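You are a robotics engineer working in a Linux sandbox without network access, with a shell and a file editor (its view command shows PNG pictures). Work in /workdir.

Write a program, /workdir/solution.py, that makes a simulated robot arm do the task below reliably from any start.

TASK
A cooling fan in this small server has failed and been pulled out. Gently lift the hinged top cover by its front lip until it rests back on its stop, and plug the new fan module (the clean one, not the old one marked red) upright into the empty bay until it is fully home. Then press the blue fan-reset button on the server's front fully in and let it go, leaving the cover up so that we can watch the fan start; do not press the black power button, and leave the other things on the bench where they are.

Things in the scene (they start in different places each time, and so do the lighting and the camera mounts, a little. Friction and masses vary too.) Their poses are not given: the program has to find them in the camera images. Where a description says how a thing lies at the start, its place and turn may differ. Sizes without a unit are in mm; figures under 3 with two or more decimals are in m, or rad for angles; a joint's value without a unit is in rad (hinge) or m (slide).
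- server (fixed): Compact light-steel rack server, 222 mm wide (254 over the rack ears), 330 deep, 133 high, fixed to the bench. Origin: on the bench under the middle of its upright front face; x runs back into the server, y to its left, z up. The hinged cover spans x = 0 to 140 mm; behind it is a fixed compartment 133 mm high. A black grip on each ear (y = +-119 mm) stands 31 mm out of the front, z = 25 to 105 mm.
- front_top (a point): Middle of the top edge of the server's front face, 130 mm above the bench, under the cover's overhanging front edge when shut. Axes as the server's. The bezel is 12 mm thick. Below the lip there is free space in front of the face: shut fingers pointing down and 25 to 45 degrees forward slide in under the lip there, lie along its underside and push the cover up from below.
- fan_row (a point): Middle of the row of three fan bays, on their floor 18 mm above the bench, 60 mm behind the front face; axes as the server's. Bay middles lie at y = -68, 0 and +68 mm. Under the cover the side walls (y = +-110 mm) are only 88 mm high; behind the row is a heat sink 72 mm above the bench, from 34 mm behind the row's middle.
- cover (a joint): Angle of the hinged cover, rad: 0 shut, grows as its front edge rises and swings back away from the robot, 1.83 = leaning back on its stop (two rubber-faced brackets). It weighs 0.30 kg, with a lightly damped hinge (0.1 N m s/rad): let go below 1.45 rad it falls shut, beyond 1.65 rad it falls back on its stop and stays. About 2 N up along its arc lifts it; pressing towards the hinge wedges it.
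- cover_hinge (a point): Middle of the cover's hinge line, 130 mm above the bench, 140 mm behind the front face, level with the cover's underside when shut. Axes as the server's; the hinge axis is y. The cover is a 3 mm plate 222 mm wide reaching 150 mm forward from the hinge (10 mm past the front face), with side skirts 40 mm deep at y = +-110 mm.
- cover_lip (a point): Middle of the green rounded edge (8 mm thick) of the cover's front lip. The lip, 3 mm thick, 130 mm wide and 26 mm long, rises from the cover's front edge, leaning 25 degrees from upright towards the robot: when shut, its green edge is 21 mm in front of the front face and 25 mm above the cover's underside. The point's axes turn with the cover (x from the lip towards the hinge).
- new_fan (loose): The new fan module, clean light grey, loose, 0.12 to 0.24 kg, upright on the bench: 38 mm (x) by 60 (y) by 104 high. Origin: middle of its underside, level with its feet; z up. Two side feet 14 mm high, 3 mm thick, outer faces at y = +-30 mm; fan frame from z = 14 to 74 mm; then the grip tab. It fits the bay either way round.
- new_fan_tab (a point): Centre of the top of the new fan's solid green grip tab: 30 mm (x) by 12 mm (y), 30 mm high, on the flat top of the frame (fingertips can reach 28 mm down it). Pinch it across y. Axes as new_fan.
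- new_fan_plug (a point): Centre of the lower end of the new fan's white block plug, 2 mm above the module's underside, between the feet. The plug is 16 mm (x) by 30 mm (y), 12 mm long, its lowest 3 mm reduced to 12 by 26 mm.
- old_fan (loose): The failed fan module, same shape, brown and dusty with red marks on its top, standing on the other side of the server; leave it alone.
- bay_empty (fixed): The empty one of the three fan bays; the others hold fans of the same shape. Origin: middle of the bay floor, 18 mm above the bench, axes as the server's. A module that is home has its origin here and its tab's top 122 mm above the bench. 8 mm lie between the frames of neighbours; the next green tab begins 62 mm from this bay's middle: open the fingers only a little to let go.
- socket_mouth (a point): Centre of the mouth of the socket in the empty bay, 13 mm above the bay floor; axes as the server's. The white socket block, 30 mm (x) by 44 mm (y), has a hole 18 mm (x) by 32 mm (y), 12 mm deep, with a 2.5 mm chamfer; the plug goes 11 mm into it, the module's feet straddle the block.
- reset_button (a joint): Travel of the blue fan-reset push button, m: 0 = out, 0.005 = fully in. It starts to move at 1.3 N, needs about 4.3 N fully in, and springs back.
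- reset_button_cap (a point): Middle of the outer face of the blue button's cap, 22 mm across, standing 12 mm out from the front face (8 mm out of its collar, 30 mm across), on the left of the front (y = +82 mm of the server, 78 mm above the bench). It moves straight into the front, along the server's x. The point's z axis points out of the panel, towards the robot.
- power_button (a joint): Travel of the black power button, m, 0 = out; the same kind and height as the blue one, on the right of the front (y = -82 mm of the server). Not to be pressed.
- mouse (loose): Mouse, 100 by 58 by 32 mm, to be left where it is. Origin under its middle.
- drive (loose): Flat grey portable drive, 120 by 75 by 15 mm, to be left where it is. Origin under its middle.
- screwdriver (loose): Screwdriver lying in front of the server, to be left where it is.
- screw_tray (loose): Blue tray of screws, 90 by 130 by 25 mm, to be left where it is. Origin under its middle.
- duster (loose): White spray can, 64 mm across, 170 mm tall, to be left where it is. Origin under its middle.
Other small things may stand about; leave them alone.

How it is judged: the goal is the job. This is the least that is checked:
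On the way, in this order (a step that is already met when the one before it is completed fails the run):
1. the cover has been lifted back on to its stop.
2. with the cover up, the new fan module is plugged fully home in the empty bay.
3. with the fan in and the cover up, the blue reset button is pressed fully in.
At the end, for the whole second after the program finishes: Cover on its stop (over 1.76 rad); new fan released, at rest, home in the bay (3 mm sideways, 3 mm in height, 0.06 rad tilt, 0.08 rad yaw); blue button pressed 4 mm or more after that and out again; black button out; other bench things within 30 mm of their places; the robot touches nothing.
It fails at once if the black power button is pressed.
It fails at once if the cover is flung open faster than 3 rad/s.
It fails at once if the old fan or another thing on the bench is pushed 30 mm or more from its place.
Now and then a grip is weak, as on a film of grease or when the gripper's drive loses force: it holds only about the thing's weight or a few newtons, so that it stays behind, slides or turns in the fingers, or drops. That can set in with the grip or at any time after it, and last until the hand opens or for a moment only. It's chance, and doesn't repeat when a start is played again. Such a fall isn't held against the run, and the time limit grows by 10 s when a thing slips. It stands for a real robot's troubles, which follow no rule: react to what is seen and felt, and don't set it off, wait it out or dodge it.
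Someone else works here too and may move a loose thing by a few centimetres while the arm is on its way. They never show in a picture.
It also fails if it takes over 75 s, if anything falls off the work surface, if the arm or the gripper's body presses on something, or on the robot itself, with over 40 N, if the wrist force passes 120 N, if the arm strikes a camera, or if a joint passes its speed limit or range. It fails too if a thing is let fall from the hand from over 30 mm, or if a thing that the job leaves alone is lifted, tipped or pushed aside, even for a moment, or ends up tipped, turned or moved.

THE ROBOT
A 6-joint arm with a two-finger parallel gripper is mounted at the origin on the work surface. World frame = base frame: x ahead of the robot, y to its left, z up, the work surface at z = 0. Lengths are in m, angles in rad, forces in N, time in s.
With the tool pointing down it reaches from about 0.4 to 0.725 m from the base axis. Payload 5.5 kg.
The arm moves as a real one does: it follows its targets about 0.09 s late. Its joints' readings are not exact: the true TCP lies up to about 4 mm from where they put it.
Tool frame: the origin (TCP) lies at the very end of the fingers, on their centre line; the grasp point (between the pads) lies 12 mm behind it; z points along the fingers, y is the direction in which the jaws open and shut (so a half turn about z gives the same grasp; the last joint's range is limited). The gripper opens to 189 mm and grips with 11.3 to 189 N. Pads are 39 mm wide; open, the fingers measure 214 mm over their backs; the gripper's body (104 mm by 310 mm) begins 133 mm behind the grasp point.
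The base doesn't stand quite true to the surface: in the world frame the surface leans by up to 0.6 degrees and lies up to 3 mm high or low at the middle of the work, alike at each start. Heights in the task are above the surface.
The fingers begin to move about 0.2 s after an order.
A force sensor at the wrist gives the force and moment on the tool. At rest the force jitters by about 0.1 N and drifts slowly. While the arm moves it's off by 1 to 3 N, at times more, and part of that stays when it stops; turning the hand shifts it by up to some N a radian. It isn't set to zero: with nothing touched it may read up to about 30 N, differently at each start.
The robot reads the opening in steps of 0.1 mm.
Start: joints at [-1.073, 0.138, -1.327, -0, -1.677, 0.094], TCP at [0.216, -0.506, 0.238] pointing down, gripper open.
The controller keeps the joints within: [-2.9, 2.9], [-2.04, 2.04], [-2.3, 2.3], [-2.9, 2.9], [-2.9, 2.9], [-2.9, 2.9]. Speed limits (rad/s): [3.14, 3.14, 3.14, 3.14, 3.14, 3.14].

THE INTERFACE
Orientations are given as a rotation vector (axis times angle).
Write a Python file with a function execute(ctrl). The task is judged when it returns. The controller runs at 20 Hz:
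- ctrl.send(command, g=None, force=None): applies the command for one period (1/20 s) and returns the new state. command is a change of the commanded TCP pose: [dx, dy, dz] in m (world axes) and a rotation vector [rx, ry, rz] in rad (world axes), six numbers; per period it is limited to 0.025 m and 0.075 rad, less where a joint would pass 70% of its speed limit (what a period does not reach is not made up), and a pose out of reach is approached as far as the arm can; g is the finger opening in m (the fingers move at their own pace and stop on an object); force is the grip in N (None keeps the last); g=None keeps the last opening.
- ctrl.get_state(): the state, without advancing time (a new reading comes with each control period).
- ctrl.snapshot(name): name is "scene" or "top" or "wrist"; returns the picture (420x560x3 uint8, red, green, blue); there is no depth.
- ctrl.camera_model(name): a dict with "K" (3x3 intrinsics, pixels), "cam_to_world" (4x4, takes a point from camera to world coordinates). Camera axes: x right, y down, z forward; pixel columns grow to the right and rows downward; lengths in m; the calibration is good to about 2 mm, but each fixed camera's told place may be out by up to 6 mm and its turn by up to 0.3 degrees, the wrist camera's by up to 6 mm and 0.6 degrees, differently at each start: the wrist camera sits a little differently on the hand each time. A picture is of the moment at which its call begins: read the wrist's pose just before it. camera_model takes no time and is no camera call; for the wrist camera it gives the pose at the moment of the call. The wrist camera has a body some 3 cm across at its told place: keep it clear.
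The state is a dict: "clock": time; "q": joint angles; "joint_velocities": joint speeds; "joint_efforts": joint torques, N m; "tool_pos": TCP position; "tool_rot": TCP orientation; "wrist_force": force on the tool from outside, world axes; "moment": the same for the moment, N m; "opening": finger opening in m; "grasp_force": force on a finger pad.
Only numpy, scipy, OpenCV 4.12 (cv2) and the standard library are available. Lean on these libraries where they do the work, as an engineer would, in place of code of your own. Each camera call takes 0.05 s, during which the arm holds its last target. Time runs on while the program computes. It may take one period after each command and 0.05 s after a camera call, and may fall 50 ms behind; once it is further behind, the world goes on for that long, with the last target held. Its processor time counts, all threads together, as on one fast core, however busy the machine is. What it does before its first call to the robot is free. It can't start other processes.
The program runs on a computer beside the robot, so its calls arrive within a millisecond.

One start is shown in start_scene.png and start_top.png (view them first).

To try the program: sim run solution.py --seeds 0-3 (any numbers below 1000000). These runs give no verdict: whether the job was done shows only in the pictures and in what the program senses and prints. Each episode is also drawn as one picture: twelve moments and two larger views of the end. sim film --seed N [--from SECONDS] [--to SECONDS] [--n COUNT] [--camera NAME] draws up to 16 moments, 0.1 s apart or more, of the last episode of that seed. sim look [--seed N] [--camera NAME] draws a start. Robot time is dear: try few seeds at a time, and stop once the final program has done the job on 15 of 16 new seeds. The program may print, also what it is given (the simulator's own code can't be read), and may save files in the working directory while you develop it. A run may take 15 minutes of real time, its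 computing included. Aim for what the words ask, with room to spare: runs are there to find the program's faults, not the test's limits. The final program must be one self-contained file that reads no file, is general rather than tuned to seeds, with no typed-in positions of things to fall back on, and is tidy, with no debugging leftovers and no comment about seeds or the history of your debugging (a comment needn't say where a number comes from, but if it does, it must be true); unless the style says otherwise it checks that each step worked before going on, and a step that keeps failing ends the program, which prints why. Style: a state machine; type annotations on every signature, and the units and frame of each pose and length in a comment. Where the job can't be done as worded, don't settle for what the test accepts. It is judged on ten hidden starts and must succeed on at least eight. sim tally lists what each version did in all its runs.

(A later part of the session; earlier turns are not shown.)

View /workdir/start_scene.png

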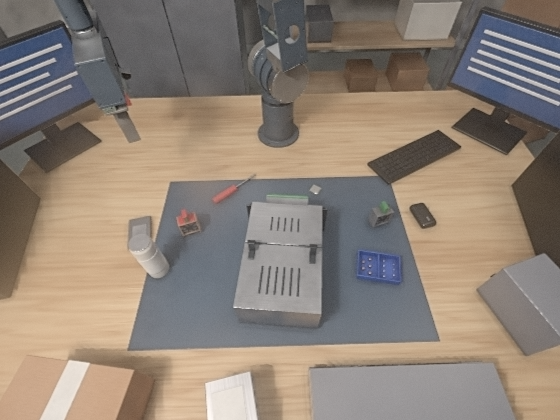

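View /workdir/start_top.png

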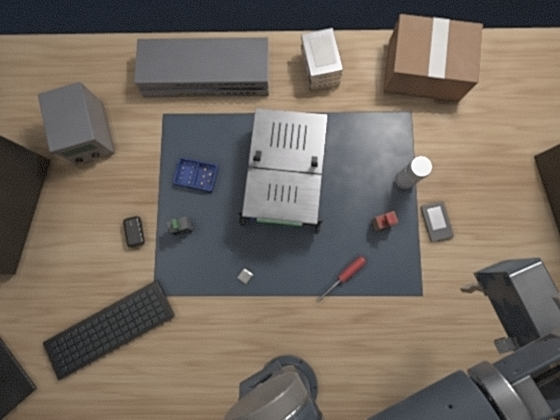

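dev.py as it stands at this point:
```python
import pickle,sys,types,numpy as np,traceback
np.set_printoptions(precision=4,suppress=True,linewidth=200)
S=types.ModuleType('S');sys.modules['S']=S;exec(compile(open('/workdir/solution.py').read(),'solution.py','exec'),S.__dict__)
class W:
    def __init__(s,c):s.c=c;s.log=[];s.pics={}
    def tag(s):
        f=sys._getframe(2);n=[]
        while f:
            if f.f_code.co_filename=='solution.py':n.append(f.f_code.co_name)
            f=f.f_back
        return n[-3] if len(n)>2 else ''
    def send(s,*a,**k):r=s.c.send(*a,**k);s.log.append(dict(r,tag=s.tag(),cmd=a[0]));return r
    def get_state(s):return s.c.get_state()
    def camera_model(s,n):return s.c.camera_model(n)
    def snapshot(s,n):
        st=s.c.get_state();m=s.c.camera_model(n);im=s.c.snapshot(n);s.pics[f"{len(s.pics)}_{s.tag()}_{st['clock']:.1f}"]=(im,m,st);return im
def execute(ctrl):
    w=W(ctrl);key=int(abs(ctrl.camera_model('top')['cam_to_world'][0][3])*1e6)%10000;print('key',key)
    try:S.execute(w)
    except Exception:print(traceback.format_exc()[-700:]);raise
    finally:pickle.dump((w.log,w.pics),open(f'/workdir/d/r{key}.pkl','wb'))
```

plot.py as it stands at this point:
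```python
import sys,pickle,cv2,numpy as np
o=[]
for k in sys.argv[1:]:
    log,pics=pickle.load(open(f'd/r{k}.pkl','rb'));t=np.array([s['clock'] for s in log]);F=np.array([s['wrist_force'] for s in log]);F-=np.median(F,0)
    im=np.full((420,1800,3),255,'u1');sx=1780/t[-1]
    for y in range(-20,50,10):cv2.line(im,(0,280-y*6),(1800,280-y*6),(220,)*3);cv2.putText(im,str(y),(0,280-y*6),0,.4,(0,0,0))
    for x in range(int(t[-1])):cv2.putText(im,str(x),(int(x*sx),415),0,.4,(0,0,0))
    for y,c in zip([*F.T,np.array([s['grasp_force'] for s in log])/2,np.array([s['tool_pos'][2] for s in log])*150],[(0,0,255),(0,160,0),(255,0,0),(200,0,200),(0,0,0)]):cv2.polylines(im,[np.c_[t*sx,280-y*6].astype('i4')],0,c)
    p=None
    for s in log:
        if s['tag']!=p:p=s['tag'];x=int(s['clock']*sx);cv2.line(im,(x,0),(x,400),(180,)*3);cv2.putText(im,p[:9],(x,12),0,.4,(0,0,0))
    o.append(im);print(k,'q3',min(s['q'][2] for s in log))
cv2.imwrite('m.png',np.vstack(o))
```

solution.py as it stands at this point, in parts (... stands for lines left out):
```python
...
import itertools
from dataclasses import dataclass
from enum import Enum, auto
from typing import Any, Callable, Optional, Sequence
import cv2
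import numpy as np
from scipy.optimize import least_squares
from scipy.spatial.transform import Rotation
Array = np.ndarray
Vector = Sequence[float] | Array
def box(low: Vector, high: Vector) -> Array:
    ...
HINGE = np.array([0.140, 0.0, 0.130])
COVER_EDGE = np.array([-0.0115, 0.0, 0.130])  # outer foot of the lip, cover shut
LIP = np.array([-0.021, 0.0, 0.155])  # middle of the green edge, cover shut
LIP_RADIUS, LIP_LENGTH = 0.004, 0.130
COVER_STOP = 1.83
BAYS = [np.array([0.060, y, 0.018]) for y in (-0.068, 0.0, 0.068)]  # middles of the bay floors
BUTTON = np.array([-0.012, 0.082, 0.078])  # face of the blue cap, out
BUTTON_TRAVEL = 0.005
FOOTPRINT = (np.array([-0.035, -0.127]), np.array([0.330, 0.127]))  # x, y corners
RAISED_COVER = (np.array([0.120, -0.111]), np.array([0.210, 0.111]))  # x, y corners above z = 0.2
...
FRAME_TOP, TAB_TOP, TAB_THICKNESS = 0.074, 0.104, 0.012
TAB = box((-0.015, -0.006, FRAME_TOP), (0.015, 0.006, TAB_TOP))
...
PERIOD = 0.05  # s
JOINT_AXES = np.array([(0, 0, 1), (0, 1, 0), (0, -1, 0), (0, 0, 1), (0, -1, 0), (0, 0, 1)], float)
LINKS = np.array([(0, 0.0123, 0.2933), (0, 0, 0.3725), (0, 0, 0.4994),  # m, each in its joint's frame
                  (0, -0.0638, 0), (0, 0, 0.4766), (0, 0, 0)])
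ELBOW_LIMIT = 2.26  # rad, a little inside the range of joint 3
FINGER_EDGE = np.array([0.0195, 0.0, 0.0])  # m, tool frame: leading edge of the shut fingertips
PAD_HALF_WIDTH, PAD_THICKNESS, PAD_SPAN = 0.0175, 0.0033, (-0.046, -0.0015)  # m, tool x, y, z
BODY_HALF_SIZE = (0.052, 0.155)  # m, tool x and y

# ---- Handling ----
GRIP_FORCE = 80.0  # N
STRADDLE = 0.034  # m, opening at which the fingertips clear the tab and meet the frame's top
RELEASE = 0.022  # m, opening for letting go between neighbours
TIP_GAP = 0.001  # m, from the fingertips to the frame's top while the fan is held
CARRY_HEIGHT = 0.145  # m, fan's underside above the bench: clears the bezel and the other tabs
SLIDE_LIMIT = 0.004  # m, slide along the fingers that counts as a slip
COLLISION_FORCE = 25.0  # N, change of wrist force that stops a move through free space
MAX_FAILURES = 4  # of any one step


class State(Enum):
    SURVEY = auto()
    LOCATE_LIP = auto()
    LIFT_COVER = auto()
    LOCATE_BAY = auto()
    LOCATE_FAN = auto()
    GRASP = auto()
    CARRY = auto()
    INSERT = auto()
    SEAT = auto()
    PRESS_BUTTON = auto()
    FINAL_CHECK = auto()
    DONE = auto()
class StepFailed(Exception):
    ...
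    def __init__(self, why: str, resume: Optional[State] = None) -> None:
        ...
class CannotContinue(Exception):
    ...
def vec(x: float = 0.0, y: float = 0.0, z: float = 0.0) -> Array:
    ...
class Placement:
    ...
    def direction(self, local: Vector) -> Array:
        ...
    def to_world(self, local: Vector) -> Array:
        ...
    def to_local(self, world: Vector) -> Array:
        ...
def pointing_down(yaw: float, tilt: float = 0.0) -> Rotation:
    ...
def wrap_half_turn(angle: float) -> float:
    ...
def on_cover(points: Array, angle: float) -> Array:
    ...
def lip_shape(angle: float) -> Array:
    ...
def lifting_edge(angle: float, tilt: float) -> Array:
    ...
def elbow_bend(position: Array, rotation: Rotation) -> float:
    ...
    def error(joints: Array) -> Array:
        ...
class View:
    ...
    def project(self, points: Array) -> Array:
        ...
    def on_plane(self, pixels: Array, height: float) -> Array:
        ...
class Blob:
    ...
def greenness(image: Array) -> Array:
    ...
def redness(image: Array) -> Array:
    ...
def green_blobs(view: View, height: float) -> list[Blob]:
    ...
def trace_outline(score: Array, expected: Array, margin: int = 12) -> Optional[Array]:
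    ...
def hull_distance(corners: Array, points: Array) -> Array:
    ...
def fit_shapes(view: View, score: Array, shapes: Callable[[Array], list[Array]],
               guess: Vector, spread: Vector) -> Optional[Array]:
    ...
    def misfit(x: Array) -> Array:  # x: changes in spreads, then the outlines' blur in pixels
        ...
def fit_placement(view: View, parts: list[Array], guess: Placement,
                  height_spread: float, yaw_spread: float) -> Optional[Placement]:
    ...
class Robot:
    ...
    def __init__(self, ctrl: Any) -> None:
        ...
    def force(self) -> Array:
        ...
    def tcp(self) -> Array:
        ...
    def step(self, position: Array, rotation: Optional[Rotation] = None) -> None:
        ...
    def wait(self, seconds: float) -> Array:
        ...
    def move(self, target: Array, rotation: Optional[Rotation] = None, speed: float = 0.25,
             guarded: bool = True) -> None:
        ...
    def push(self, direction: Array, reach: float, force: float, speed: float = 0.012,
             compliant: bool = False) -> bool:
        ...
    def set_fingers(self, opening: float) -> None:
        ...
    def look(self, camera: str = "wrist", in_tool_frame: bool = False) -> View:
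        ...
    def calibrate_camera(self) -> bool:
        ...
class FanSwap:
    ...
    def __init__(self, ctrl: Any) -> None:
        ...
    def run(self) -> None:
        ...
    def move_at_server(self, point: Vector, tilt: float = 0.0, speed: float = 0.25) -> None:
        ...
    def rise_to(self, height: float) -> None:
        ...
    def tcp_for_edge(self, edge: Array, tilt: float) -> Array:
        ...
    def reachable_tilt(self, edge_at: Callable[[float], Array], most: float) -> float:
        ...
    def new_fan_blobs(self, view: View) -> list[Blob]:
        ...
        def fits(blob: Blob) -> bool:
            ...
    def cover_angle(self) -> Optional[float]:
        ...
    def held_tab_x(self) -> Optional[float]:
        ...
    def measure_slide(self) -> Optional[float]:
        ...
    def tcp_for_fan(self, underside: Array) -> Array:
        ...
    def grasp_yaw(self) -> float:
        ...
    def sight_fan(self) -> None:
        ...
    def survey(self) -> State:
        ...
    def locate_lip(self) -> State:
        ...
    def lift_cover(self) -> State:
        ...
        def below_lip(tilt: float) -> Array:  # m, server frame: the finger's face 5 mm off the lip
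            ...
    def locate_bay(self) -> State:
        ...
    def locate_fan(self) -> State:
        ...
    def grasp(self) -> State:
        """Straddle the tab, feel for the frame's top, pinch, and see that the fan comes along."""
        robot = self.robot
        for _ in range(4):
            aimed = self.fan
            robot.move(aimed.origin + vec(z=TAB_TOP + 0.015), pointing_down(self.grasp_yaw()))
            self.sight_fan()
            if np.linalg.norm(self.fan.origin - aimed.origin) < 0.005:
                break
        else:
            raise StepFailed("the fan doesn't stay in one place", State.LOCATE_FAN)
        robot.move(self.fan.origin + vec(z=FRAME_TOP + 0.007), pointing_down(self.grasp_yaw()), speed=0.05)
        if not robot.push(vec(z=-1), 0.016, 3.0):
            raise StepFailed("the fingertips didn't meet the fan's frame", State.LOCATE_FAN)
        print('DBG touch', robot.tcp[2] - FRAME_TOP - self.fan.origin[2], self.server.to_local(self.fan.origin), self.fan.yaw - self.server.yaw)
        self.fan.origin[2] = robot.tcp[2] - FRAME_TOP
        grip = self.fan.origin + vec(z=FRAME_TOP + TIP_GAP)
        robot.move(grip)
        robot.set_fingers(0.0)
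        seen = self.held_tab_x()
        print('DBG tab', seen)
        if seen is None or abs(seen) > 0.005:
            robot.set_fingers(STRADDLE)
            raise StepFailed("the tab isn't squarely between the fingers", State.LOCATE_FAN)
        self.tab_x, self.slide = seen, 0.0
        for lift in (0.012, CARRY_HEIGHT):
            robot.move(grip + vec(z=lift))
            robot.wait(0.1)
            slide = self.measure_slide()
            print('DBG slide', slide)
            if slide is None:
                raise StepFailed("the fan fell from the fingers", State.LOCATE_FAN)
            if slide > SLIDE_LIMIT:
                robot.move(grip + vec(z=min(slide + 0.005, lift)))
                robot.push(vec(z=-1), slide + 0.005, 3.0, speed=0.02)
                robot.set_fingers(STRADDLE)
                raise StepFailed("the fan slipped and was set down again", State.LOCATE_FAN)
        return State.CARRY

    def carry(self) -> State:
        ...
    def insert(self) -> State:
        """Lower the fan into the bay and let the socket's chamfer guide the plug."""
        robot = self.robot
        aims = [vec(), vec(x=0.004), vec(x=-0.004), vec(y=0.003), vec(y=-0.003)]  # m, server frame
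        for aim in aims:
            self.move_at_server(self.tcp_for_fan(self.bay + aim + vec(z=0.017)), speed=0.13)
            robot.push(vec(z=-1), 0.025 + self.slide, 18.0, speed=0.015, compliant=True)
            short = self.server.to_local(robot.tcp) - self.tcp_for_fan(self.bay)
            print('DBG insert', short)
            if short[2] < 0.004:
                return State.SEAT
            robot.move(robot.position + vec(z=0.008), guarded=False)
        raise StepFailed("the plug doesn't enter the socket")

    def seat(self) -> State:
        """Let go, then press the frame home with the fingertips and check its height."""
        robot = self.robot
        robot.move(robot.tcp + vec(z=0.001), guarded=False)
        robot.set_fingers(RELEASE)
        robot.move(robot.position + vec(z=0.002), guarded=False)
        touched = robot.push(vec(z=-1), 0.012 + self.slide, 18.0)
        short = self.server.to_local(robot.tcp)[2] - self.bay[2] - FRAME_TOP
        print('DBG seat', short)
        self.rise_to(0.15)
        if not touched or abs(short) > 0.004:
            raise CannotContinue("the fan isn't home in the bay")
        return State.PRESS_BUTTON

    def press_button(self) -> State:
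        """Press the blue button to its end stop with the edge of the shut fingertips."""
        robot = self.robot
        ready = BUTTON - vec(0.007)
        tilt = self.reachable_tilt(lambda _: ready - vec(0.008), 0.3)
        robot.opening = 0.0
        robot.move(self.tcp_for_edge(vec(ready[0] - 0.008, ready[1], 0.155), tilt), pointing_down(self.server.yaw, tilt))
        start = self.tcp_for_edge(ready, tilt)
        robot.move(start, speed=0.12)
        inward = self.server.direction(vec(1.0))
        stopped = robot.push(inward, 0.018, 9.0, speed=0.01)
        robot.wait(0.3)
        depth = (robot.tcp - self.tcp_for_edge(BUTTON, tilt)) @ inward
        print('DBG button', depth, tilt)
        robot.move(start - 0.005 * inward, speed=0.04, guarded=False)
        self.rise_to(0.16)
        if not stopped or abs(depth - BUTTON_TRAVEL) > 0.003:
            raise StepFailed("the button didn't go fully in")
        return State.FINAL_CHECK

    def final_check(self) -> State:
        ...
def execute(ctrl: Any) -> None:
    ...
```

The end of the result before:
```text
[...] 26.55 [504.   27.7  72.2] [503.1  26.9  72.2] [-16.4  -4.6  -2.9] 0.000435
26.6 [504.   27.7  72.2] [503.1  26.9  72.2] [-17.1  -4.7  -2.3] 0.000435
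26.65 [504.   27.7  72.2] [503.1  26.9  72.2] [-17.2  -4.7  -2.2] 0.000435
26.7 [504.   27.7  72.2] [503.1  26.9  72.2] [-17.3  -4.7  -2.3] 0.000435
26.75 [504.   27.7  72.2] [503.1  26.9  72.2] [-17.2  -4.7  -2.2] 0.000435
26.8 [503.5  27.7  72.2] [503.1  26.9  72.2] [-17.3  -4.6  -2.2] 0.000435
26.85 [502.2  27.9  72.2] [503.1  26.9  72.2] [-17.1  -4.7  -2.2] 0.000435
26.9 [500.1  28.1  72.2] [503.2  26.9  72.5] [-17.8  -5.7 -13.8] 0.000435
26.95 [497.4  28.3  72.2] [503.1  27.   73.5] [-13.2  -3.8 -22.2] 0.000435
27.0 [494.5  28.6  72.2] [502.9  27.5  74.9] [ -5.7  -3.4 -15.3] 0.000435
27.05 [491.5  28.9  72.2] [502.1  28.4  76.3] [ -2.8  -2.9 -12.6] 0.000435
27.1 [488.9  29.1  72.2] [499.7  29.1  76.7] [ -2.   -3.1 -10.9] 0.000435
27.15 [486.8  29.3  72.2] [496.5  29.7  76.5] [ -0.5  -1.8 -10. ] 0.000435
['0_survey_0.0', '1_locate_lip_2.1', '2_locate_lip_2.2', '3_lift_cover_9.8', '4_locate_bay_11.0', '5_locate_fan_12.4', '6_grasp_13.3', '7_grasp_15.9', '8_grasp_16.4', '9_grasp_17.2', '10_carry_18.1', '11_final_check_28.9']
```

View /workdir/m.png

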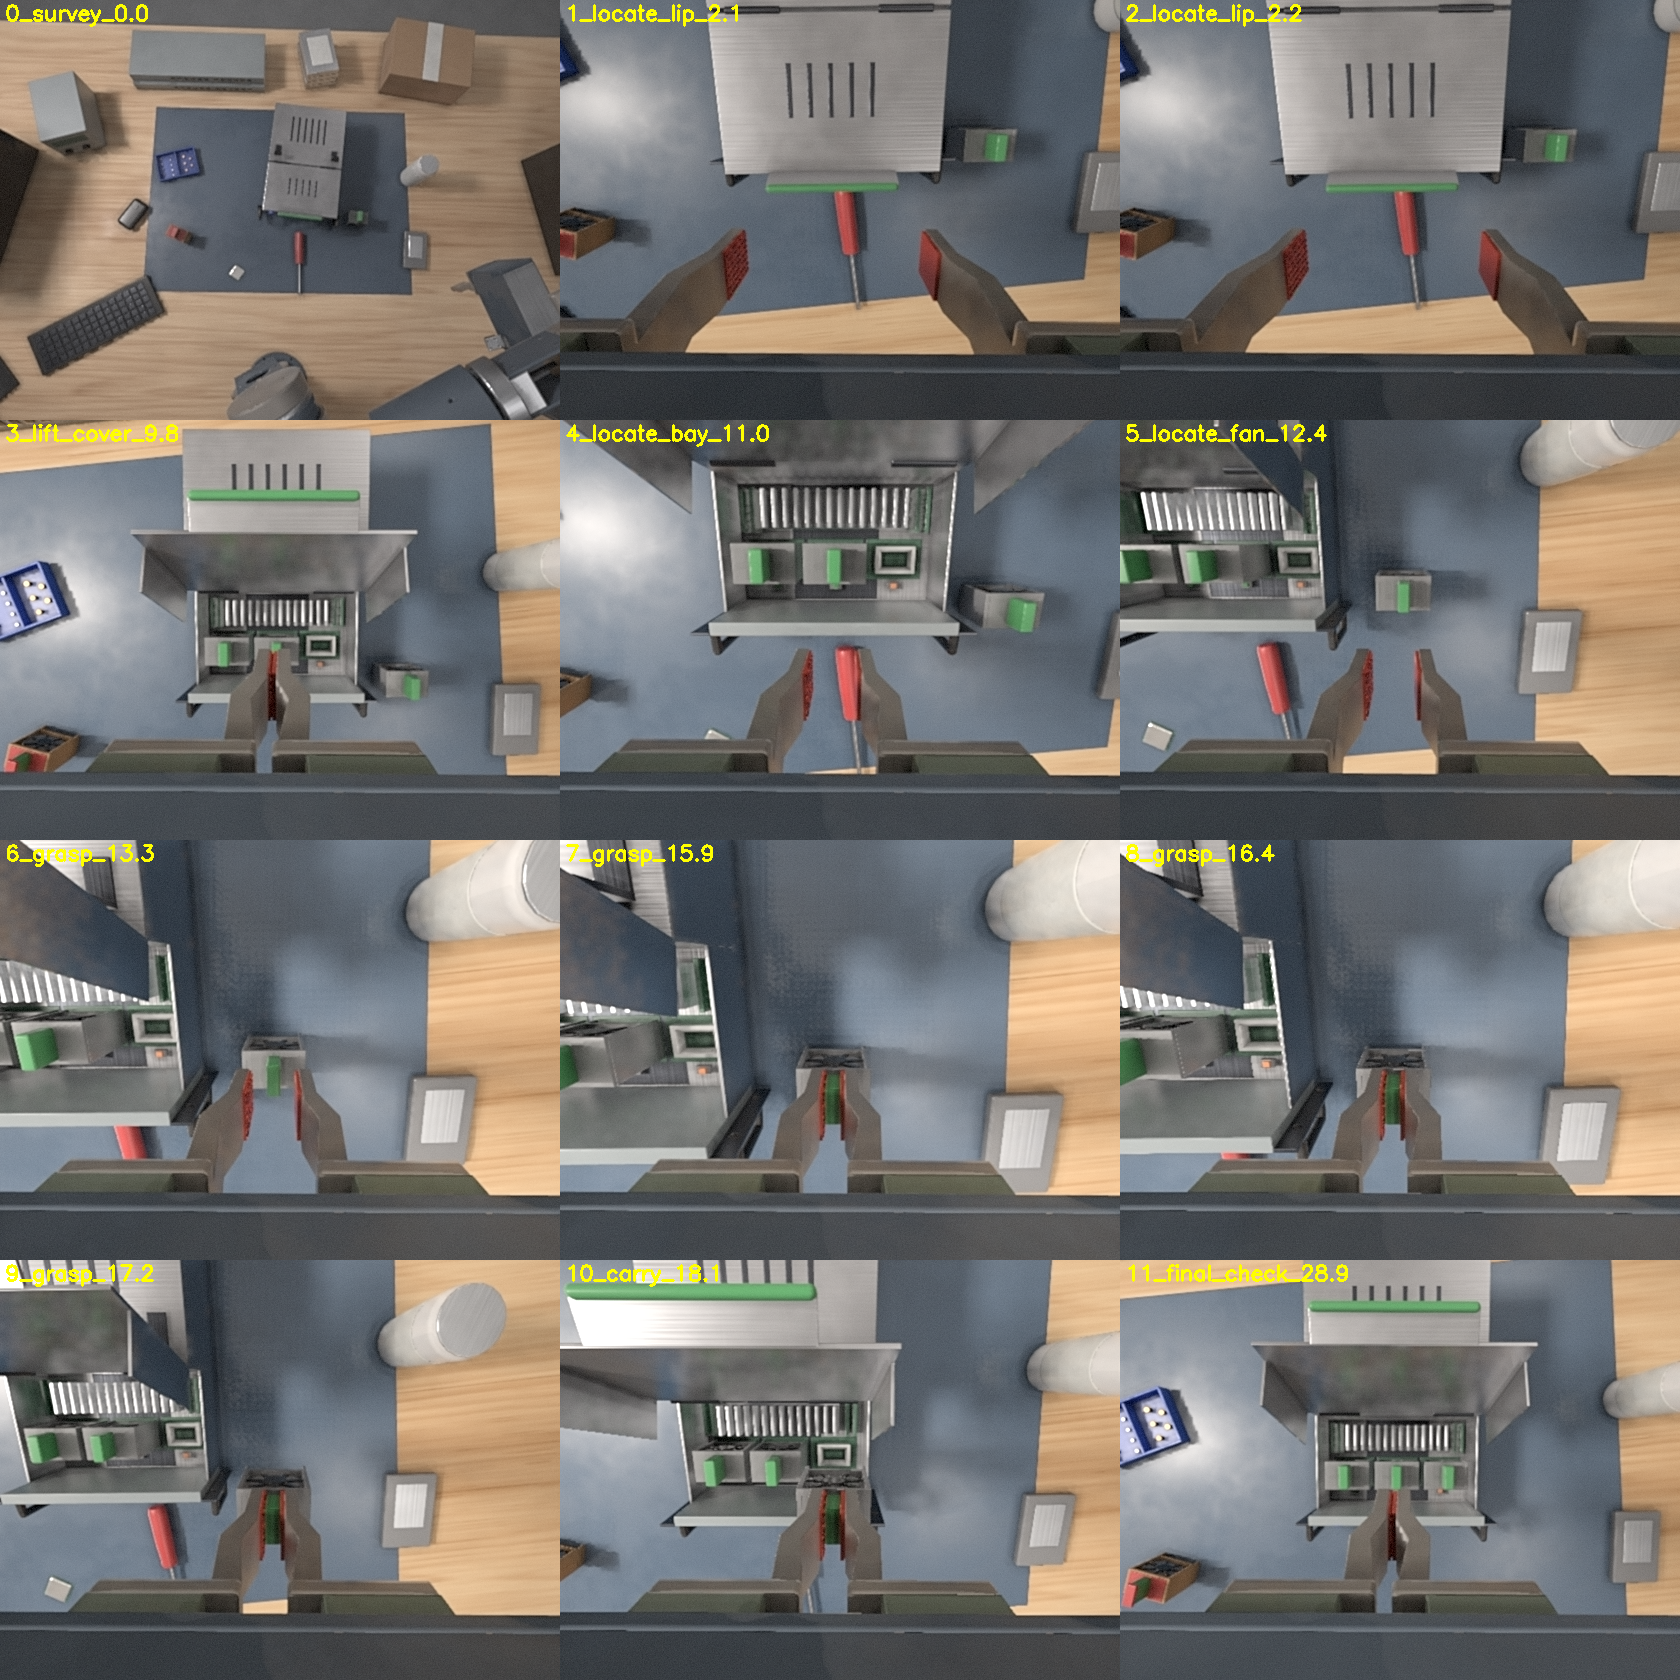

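```bash
cd /workdir; python3 - <<'E'
s=open('solution.py').read()
s=s.replace("TIP_GAP = 0.001  # m, from the fingertips to the frame's top while the fan is held\n","").replace(" + TIP_GAP","")
s=s.replace("""        grip = self.fan.origin + vec(z=FRAME_TOP)
        robot.move(grip)
""","""        grip = self.fan.origin + vec(z=FRAME_TOP)
""")
s=s.replace("0.016, 3.0):","0.016, 3.0, speed=0.009):")
s=s.replace("0.025 + self.slide, 18.0, speed=0.015","0.025 + self.slide, 10.0, speed=0.014")
s=s.replace("""        robot.move(robot.tcp + vec(z=0.001), guarded=False)
        robot.set_fingers(RELEASE)
        robot.move(robot.position + vec(z=0.002), guarded=False)
        touched = robot.push(vec(z=-1), 0.012 + self.slide, 18.0)
""","""        robot.set_fingers(RELEASE)
        touched = not self.slide or robot.push(vec(z=-1), 0.012 + self.slide, 10.0)
""")
s=s.replace("0.018, 9.0, speed=0.01","0.018, 8.0, speed=0.01")
open('solution.py','w').write(s)
E
sim run dev.py --seeds 3-10
```

```text
seed 3: ran (38.45 s)
  peaks (forces smoothed over 0.04 s; joint_speed as a share of its limit): {'wrist_N': 27.55, 'joint_speed': 0.48}; upsets: ['new_fan was moved 25 mm at 12.4 s']
  printed:
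    key 3693
    DBG cover 1.8351125535530726 0.36 0.0 Placement(origin=array([ 0.5676, -0.0514, -0.0006]), yaw=np.float64(0.0260352080358939)) [-0.0003  0.0004  0.0048]
    DBG bay [0.31 0.07 0.29] Placement(origin=array([ 0.5676, -0.0518,  0.0002]), yaw=np.float64(0.026321195450567263))
    DBG touch 0.0008194787289394895 [-0.1379  0.4382 -0.    ] -0.5082579724771512
    DBG tab 0.005584480469134523
    17.7 s, GRASP: the tab isn't squarely between the fingers
    DBG touch 6.17816971368037e-05 [-0.135   0.4435  0.0008] -0.48156276375141105
    DBG tab 0.004367889526496222
    DBG slide -0.005307807716330877
    DBG slide -0.005717438326207944
    DBG slide -0.010757037122649388
    DBG insert [ 0.     -0.0001  0.0095]
    DBG insert [ 0.0042 -0.0003 -0.0013]
    DBG seat -0.0013456584791890353
    DBG button 0.0058676729462096185 0.3
    Done: cover up, new fan home, reset button pressed.
seed 4: ran (30.1 s)
  peaks (forces smoothed over 0.04 s; joint_speed as a share of its limit): {'wrist_N': 33.66, 'joint_speed': 0.41}
  printed:
    key 281
    DBG cover 1.8373571122348542 0.36 0.0 Placement(origin=array([ 0.5385, -0.0105, -0.0008]), yaw=np.float64(-0.08433518778982498)) [-0.0011 -0.0004 -0.001 ]
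    DBG bay [-0.01  0.25  0.26] Placement(origin=array([ 0.5387, -0.0115, -0.0002]), yaw=np.float64(-0.08510971141298448))
    DBG touch 0.0006259782214247309 [-0.018   0.3091 -0.    ] 0.40712211752362526
    DBG tab 0.0004013987450324292
    DBG slide 0.00013383693257041214
    DBG slide -0.00021789817726957292
    DBG slide -0.0042413959027976355
    DBG insert [ 0.0002 -0.0011 -0.0009]
    DBG seat -0.0008984848934164985
    DBG button 0.006448015518792618 0.3
    Done: cover up, new fan home, reset button pressed.
seed 5: ran (29.95 s)
  peaks (forces smoothed over 0.04 s; joint_speed as a share of its limit): {'wrist_N': 22.6, 'joint_speed': 0.48}
  printed:
    key 9139
    DBG cover 1.8323674627001882 0.36 0.0 Placement(origin=array([0.5457, 0.0857, 0.0002]), yaw=np.float64(-0.04560373009840633)) [-0.0052 -0.0011 -0.0008]
    DBG bay [0.29 0.28 0.05] Placement(origin=array([ 0.5452,  0.0843, -0.0033]), yaw=np.float64(-0.044098622120184505))
    DBG touch 0.001810726123390497 [-0.0421 -0.3892 -0.    ] 0.297724875196251
    DBG tab 0.000282846827635142
    DBG slide -0.0001390914378178332
    DBG slide 5.1918385603738305e-05
    DBG slide -0.000197553081687449
    DBG insert [0.     0.0001 0.003 ]
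    DBG seat 0.003095375374894918
    DBG button 0.0065206036809265094 0.3
    Done: cover up, new fan home, reset button pressed.
seed 6: ran (1.5 s)
  peaks (forces smoothed over 0.04 s; joint_speed as a share of its limit): {'wrist_N': 0.05, 'joint_speed': 0.0}
  printed:
    key 6313
    0.0 s, SURVEY: the cover's green lip isn't in sight
    0.0 s, SURVEY: the cover's green lip isn't in sight
    0.0 s, SURVEY: the cover's green lip isn't in sight
    Stopped: SURVEY keeps failing: the cover's green lip isn't in sight
seed 7: ran (33.6 s)
  peaks (forces smoothed over 0.04 s; joint_speed as a share of its limit): {'wrist_N': 24.55, 'joint_speed': 0.42}
  printed:
    key 5959
    2.5 s, LOCATE_LIP: the finger pads weren't recognised
    DBG cover 1.8315385023207833 0.36 0.0 Placement(origin=array([ 0.5602,  0.0555, -0.0005]), yaw=np.float64(-0.05036834247515023)) [0.0006 0.0012 0.0041]
    DBG bay [0.3  0.07 0.29] Placement(origin=array([ 0.5601,  0.0543, -0.0004]), yaw=np.float64(-0.05100461858570451))
    DBG touch 0.001224985915853739 [-0.1172  0.2811 -0.    ] -0.4073574159526679
    DBG tab 0.0018263354307512646
    DBG slide 0.00020576134830250587
    DBG slide 0.00044922192774404167
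    DBG slide -0.001420652443251844
    DBG insert [ 0.0003 -0.0003  0.0072]
    DBG insert [0.0055 0.0001 0.0104]
    DBG insert [-0.0033 -0.0001 -0.0002]
    DBG seat -0.00019251393525447635
    DBG button 0.006447892320918578 0.3
    Done: cover up, new fan home, reset button pressed.
seed 8: ran (51.15 s)
  peaks (forces smoothed over 0.04 s; joint_speed as a share of its limit): {'wrist_N': 22.38, 'joint_speed': 0.41}; upsets: ['new_fan was moved 16 mm at 12.3 s']
  printed:
    key 1154
    DBG cover 1.8357075100534475 0.36 2.3175686828022747e-05 Placement(origin=array([ 0.5492,  0.0013, -0.0011]), yaw=np.float64(0.0737051843765471)) [0.0002 0.0012 0.0045]
    DBG bay [-0.   0.3  0.3] Placement(origin=array([ 0.5489,  0.0013, -0.0015]), yaw=np.float64(0.0721567346683021))
    DBG touch 0.00010938419216697734 [-0.1174 -0.2851 -0.    ] 0.31160111469830476
    DBG tab -0.0002271889008549306
    DBG slide -1.3919691109970237e-05
    DBG slide -0.0003534592168543631
    DBG slide -0.00011470198959987535
    DBG insert [ 0.0002 -0.0002  0.008 ]
    DBG insert [ 0.0053 -0.0007  0.0111]
    DBG insert [-0.0037  0.0001  0.0112]
    DBG insert [0.0007 0.0025 0.0083]
    DBG insert [ 0.0007 -0.003   0.0081]
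    27.1 s, INSERT: the plug doesn't enter the socket
    DBG insert [-0.0014 -0.0006  0.0083]
    DBG insert [ 0.0054 -0.0001  0.0111]
    DBG insert [-0.0038  0.0005  0.0112]
    DBG insert [0.0013 0.0029 0.0109]
    DBG insert [ 0.0005 -0.0034  0.0081]
    34.6 s, INSERT: the plug doesn't enter the socket
    DBG insert [-0.0014 -0.0011  0.0083]
    DBG insert [ 0.0053 -0.0005  0.0111]
    DBG insert [-0.0038  0.      0.0112]
    DBG insert [0.0013 0.0029 0.0109]
    DBG insert [ 0.0006 -0.003   0.008 ]
    42.1 s, INSERT: the plug doesn't enter the socket
    DBG insert [-0.0014 -0.0007  0.0083]
    DBG insert [ 0.0054 -0.0001  0.0111]
    DBG insert [-0.0038  0.0005  0.0112]
    DBG insert [0.0007 0.0025 0.0083]
    DBG insert [ 0.0007 -0.0035  0.008 ]
    Stopped: INSERT keeps failing: the plug doesn't enter the socket
seed 9: ran (45.85 s)
  peaks (forces smoothed over 0.04 s; joint_speed as a share of its limit): {'wrist_N': 14.67, 'joint_speed': 0.38}; upsets: ['new_fan was moved 22 mm at 12.9 s']
  printed:
    key 9595
    DBG cover 1.8273991391684945 0.36 0.0 Placement(origin=array([ 0.5126, -0.0789, -0.    ]), yaw=np.float64(0.07509056518641205)) [-0.0006 -0.0025  0.0036]
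    DBG bay [0.26 0.05 0.26] Placement(origin=array([ 0.512 , -0.0794,  0.0013]), yaw=np.float64(0.07488690726729814))
    DBG touch -0.0003761277253916133 [-0.0623  0.4093 -0.    ] -0.16241585424679486
    DBG tab 0.000743825393639464
    DBG slide -0.00046047445687771003
    DBG slide 0.006396579296360793
    20.4 s, GRASP: the fan slipped and was set down again
    DBG touch 4.192125377200026e-06 [-0.064   0.4104 -0.0004] -0.20188432203650564
    DBG tab 0.001090067206239086
    DBG slide 0.0003080058625620827
    DBG slide 0.0066568489391291615
    28.4 s, GRASP: the fan slipped and was set down again
    DBG touch -3.5968984262584134e-05 [-0.0646  0.4091 -0.0004] -0.21597569124299193
    DBG tab 0.0007850813152048735
    DBG slide 0.00040616794567023713
    DBG slide 0.00635815524434747
    36.5 s, GRASP: the fan slipped and was set down again
    DBG touch 3.3085446500381996e-05 [-0.0651  0.4155 -0.0004] -0.2263932208345547
    DBG tab 0.0008542563764619787
    DBG slide 0.00027309603253626526
    DBG slide 0.006710825371128711
    Stopped: GRASP keeps failing: the fan slipped and was set down again
seed 10: ran (30.35 s)
  peaks (forces smoothed over 0.04 s; joint_speed as a share of its limit): {'wrist_N': 21.4, 'joint_speed': 0.43}
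  printed:
    key 6054
    DBG cover 1.8357347886367334 0.36 0.0 Placement(origin=array([ 0.5755, -0.0326, -0.0013]), yaw=np.float64(-0.07524812826634628)) [ 0.0028  0.0043 -0.0004]
    DBG bay [-0.01  0.27  0.26] Placement(origin=array([ 0.5751, -0.0336,  0.0017]), yaw=np.float64(-0.07573896714657177))
    DBG touch -0.0031139593482670826 [-0.0514 -0.2116 -0.    ] 0.6779052789132664
    DBG tab -0.0010943356697006234
    DBG slide 0.00042511444683268395
    DBG slide 0.0005531979334103175
    DBG slide -0.0007431732566141653
    DBG insert [ 0.0001 -0.0002 -0.003 ]
    DBG seat -0.002895552309294891
    DBG button 0.006646678523186529 0.3
    Done: cover up, new fan home, reset button pressed.
seed 3 drawn, picture: /workdir/pics/film_14_3.png
seed 4 drawn, picture: /workdir/pics/film_14_4.png
seed 5 drawn, picture: /workdir/pics/film_14_5.png
seed 7 drawn, picture: /workdir/pics/film_14_7.png
seed 8 drawn, picture: /workdir/pics/film_14_8.png
seed 9 drawn, picture: /workdir/pics/film_14_9.png
seed 10 drawn, picture: /workdir/pics/film_14_10.png
8 run
```

```bash
cd /workdir; cat > hand.py <<'E'
import sys,pickle,cv2,numpy as np
import solution as S
rows=[]
for k in sys.argv[1:]:
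    log,pics=pickle.load(open(f'd/r{k}.pkl','rb'));o=[]
    ks=[n for n in pics if pics[n][2]['opening']<.016 and pics[n][2]['opening']>.008];j=list(pics).index(ks[0]) if k!='3693' else list(pics).index(ks[1])
    for n in list(pics)[j-1:j+4]:
        im=pics[n][0][180:290,235:320];o.append(cv2.resize(im[...,::-1],None,fx=4,fy=4,interpolation=cv2.INTER_CUBIC));cv2.putText(o[-1],k+' '+n,(5,20),0,.6,(0,255,255),2)
    rows.append(np.hstack(o))
cv2.imwrite('m1.png',np.vstack(rows))
E
python3 hand.py 3693 5959 1154 9595; python3 plot.py 3693 5959 1154
```

View /workdir/m1.png

View /workdir/m.png

```text
3693 q3 -2.1073400710427075
5959 q3 -2.141884001355641
1154 q3 -2.163573629876626
```

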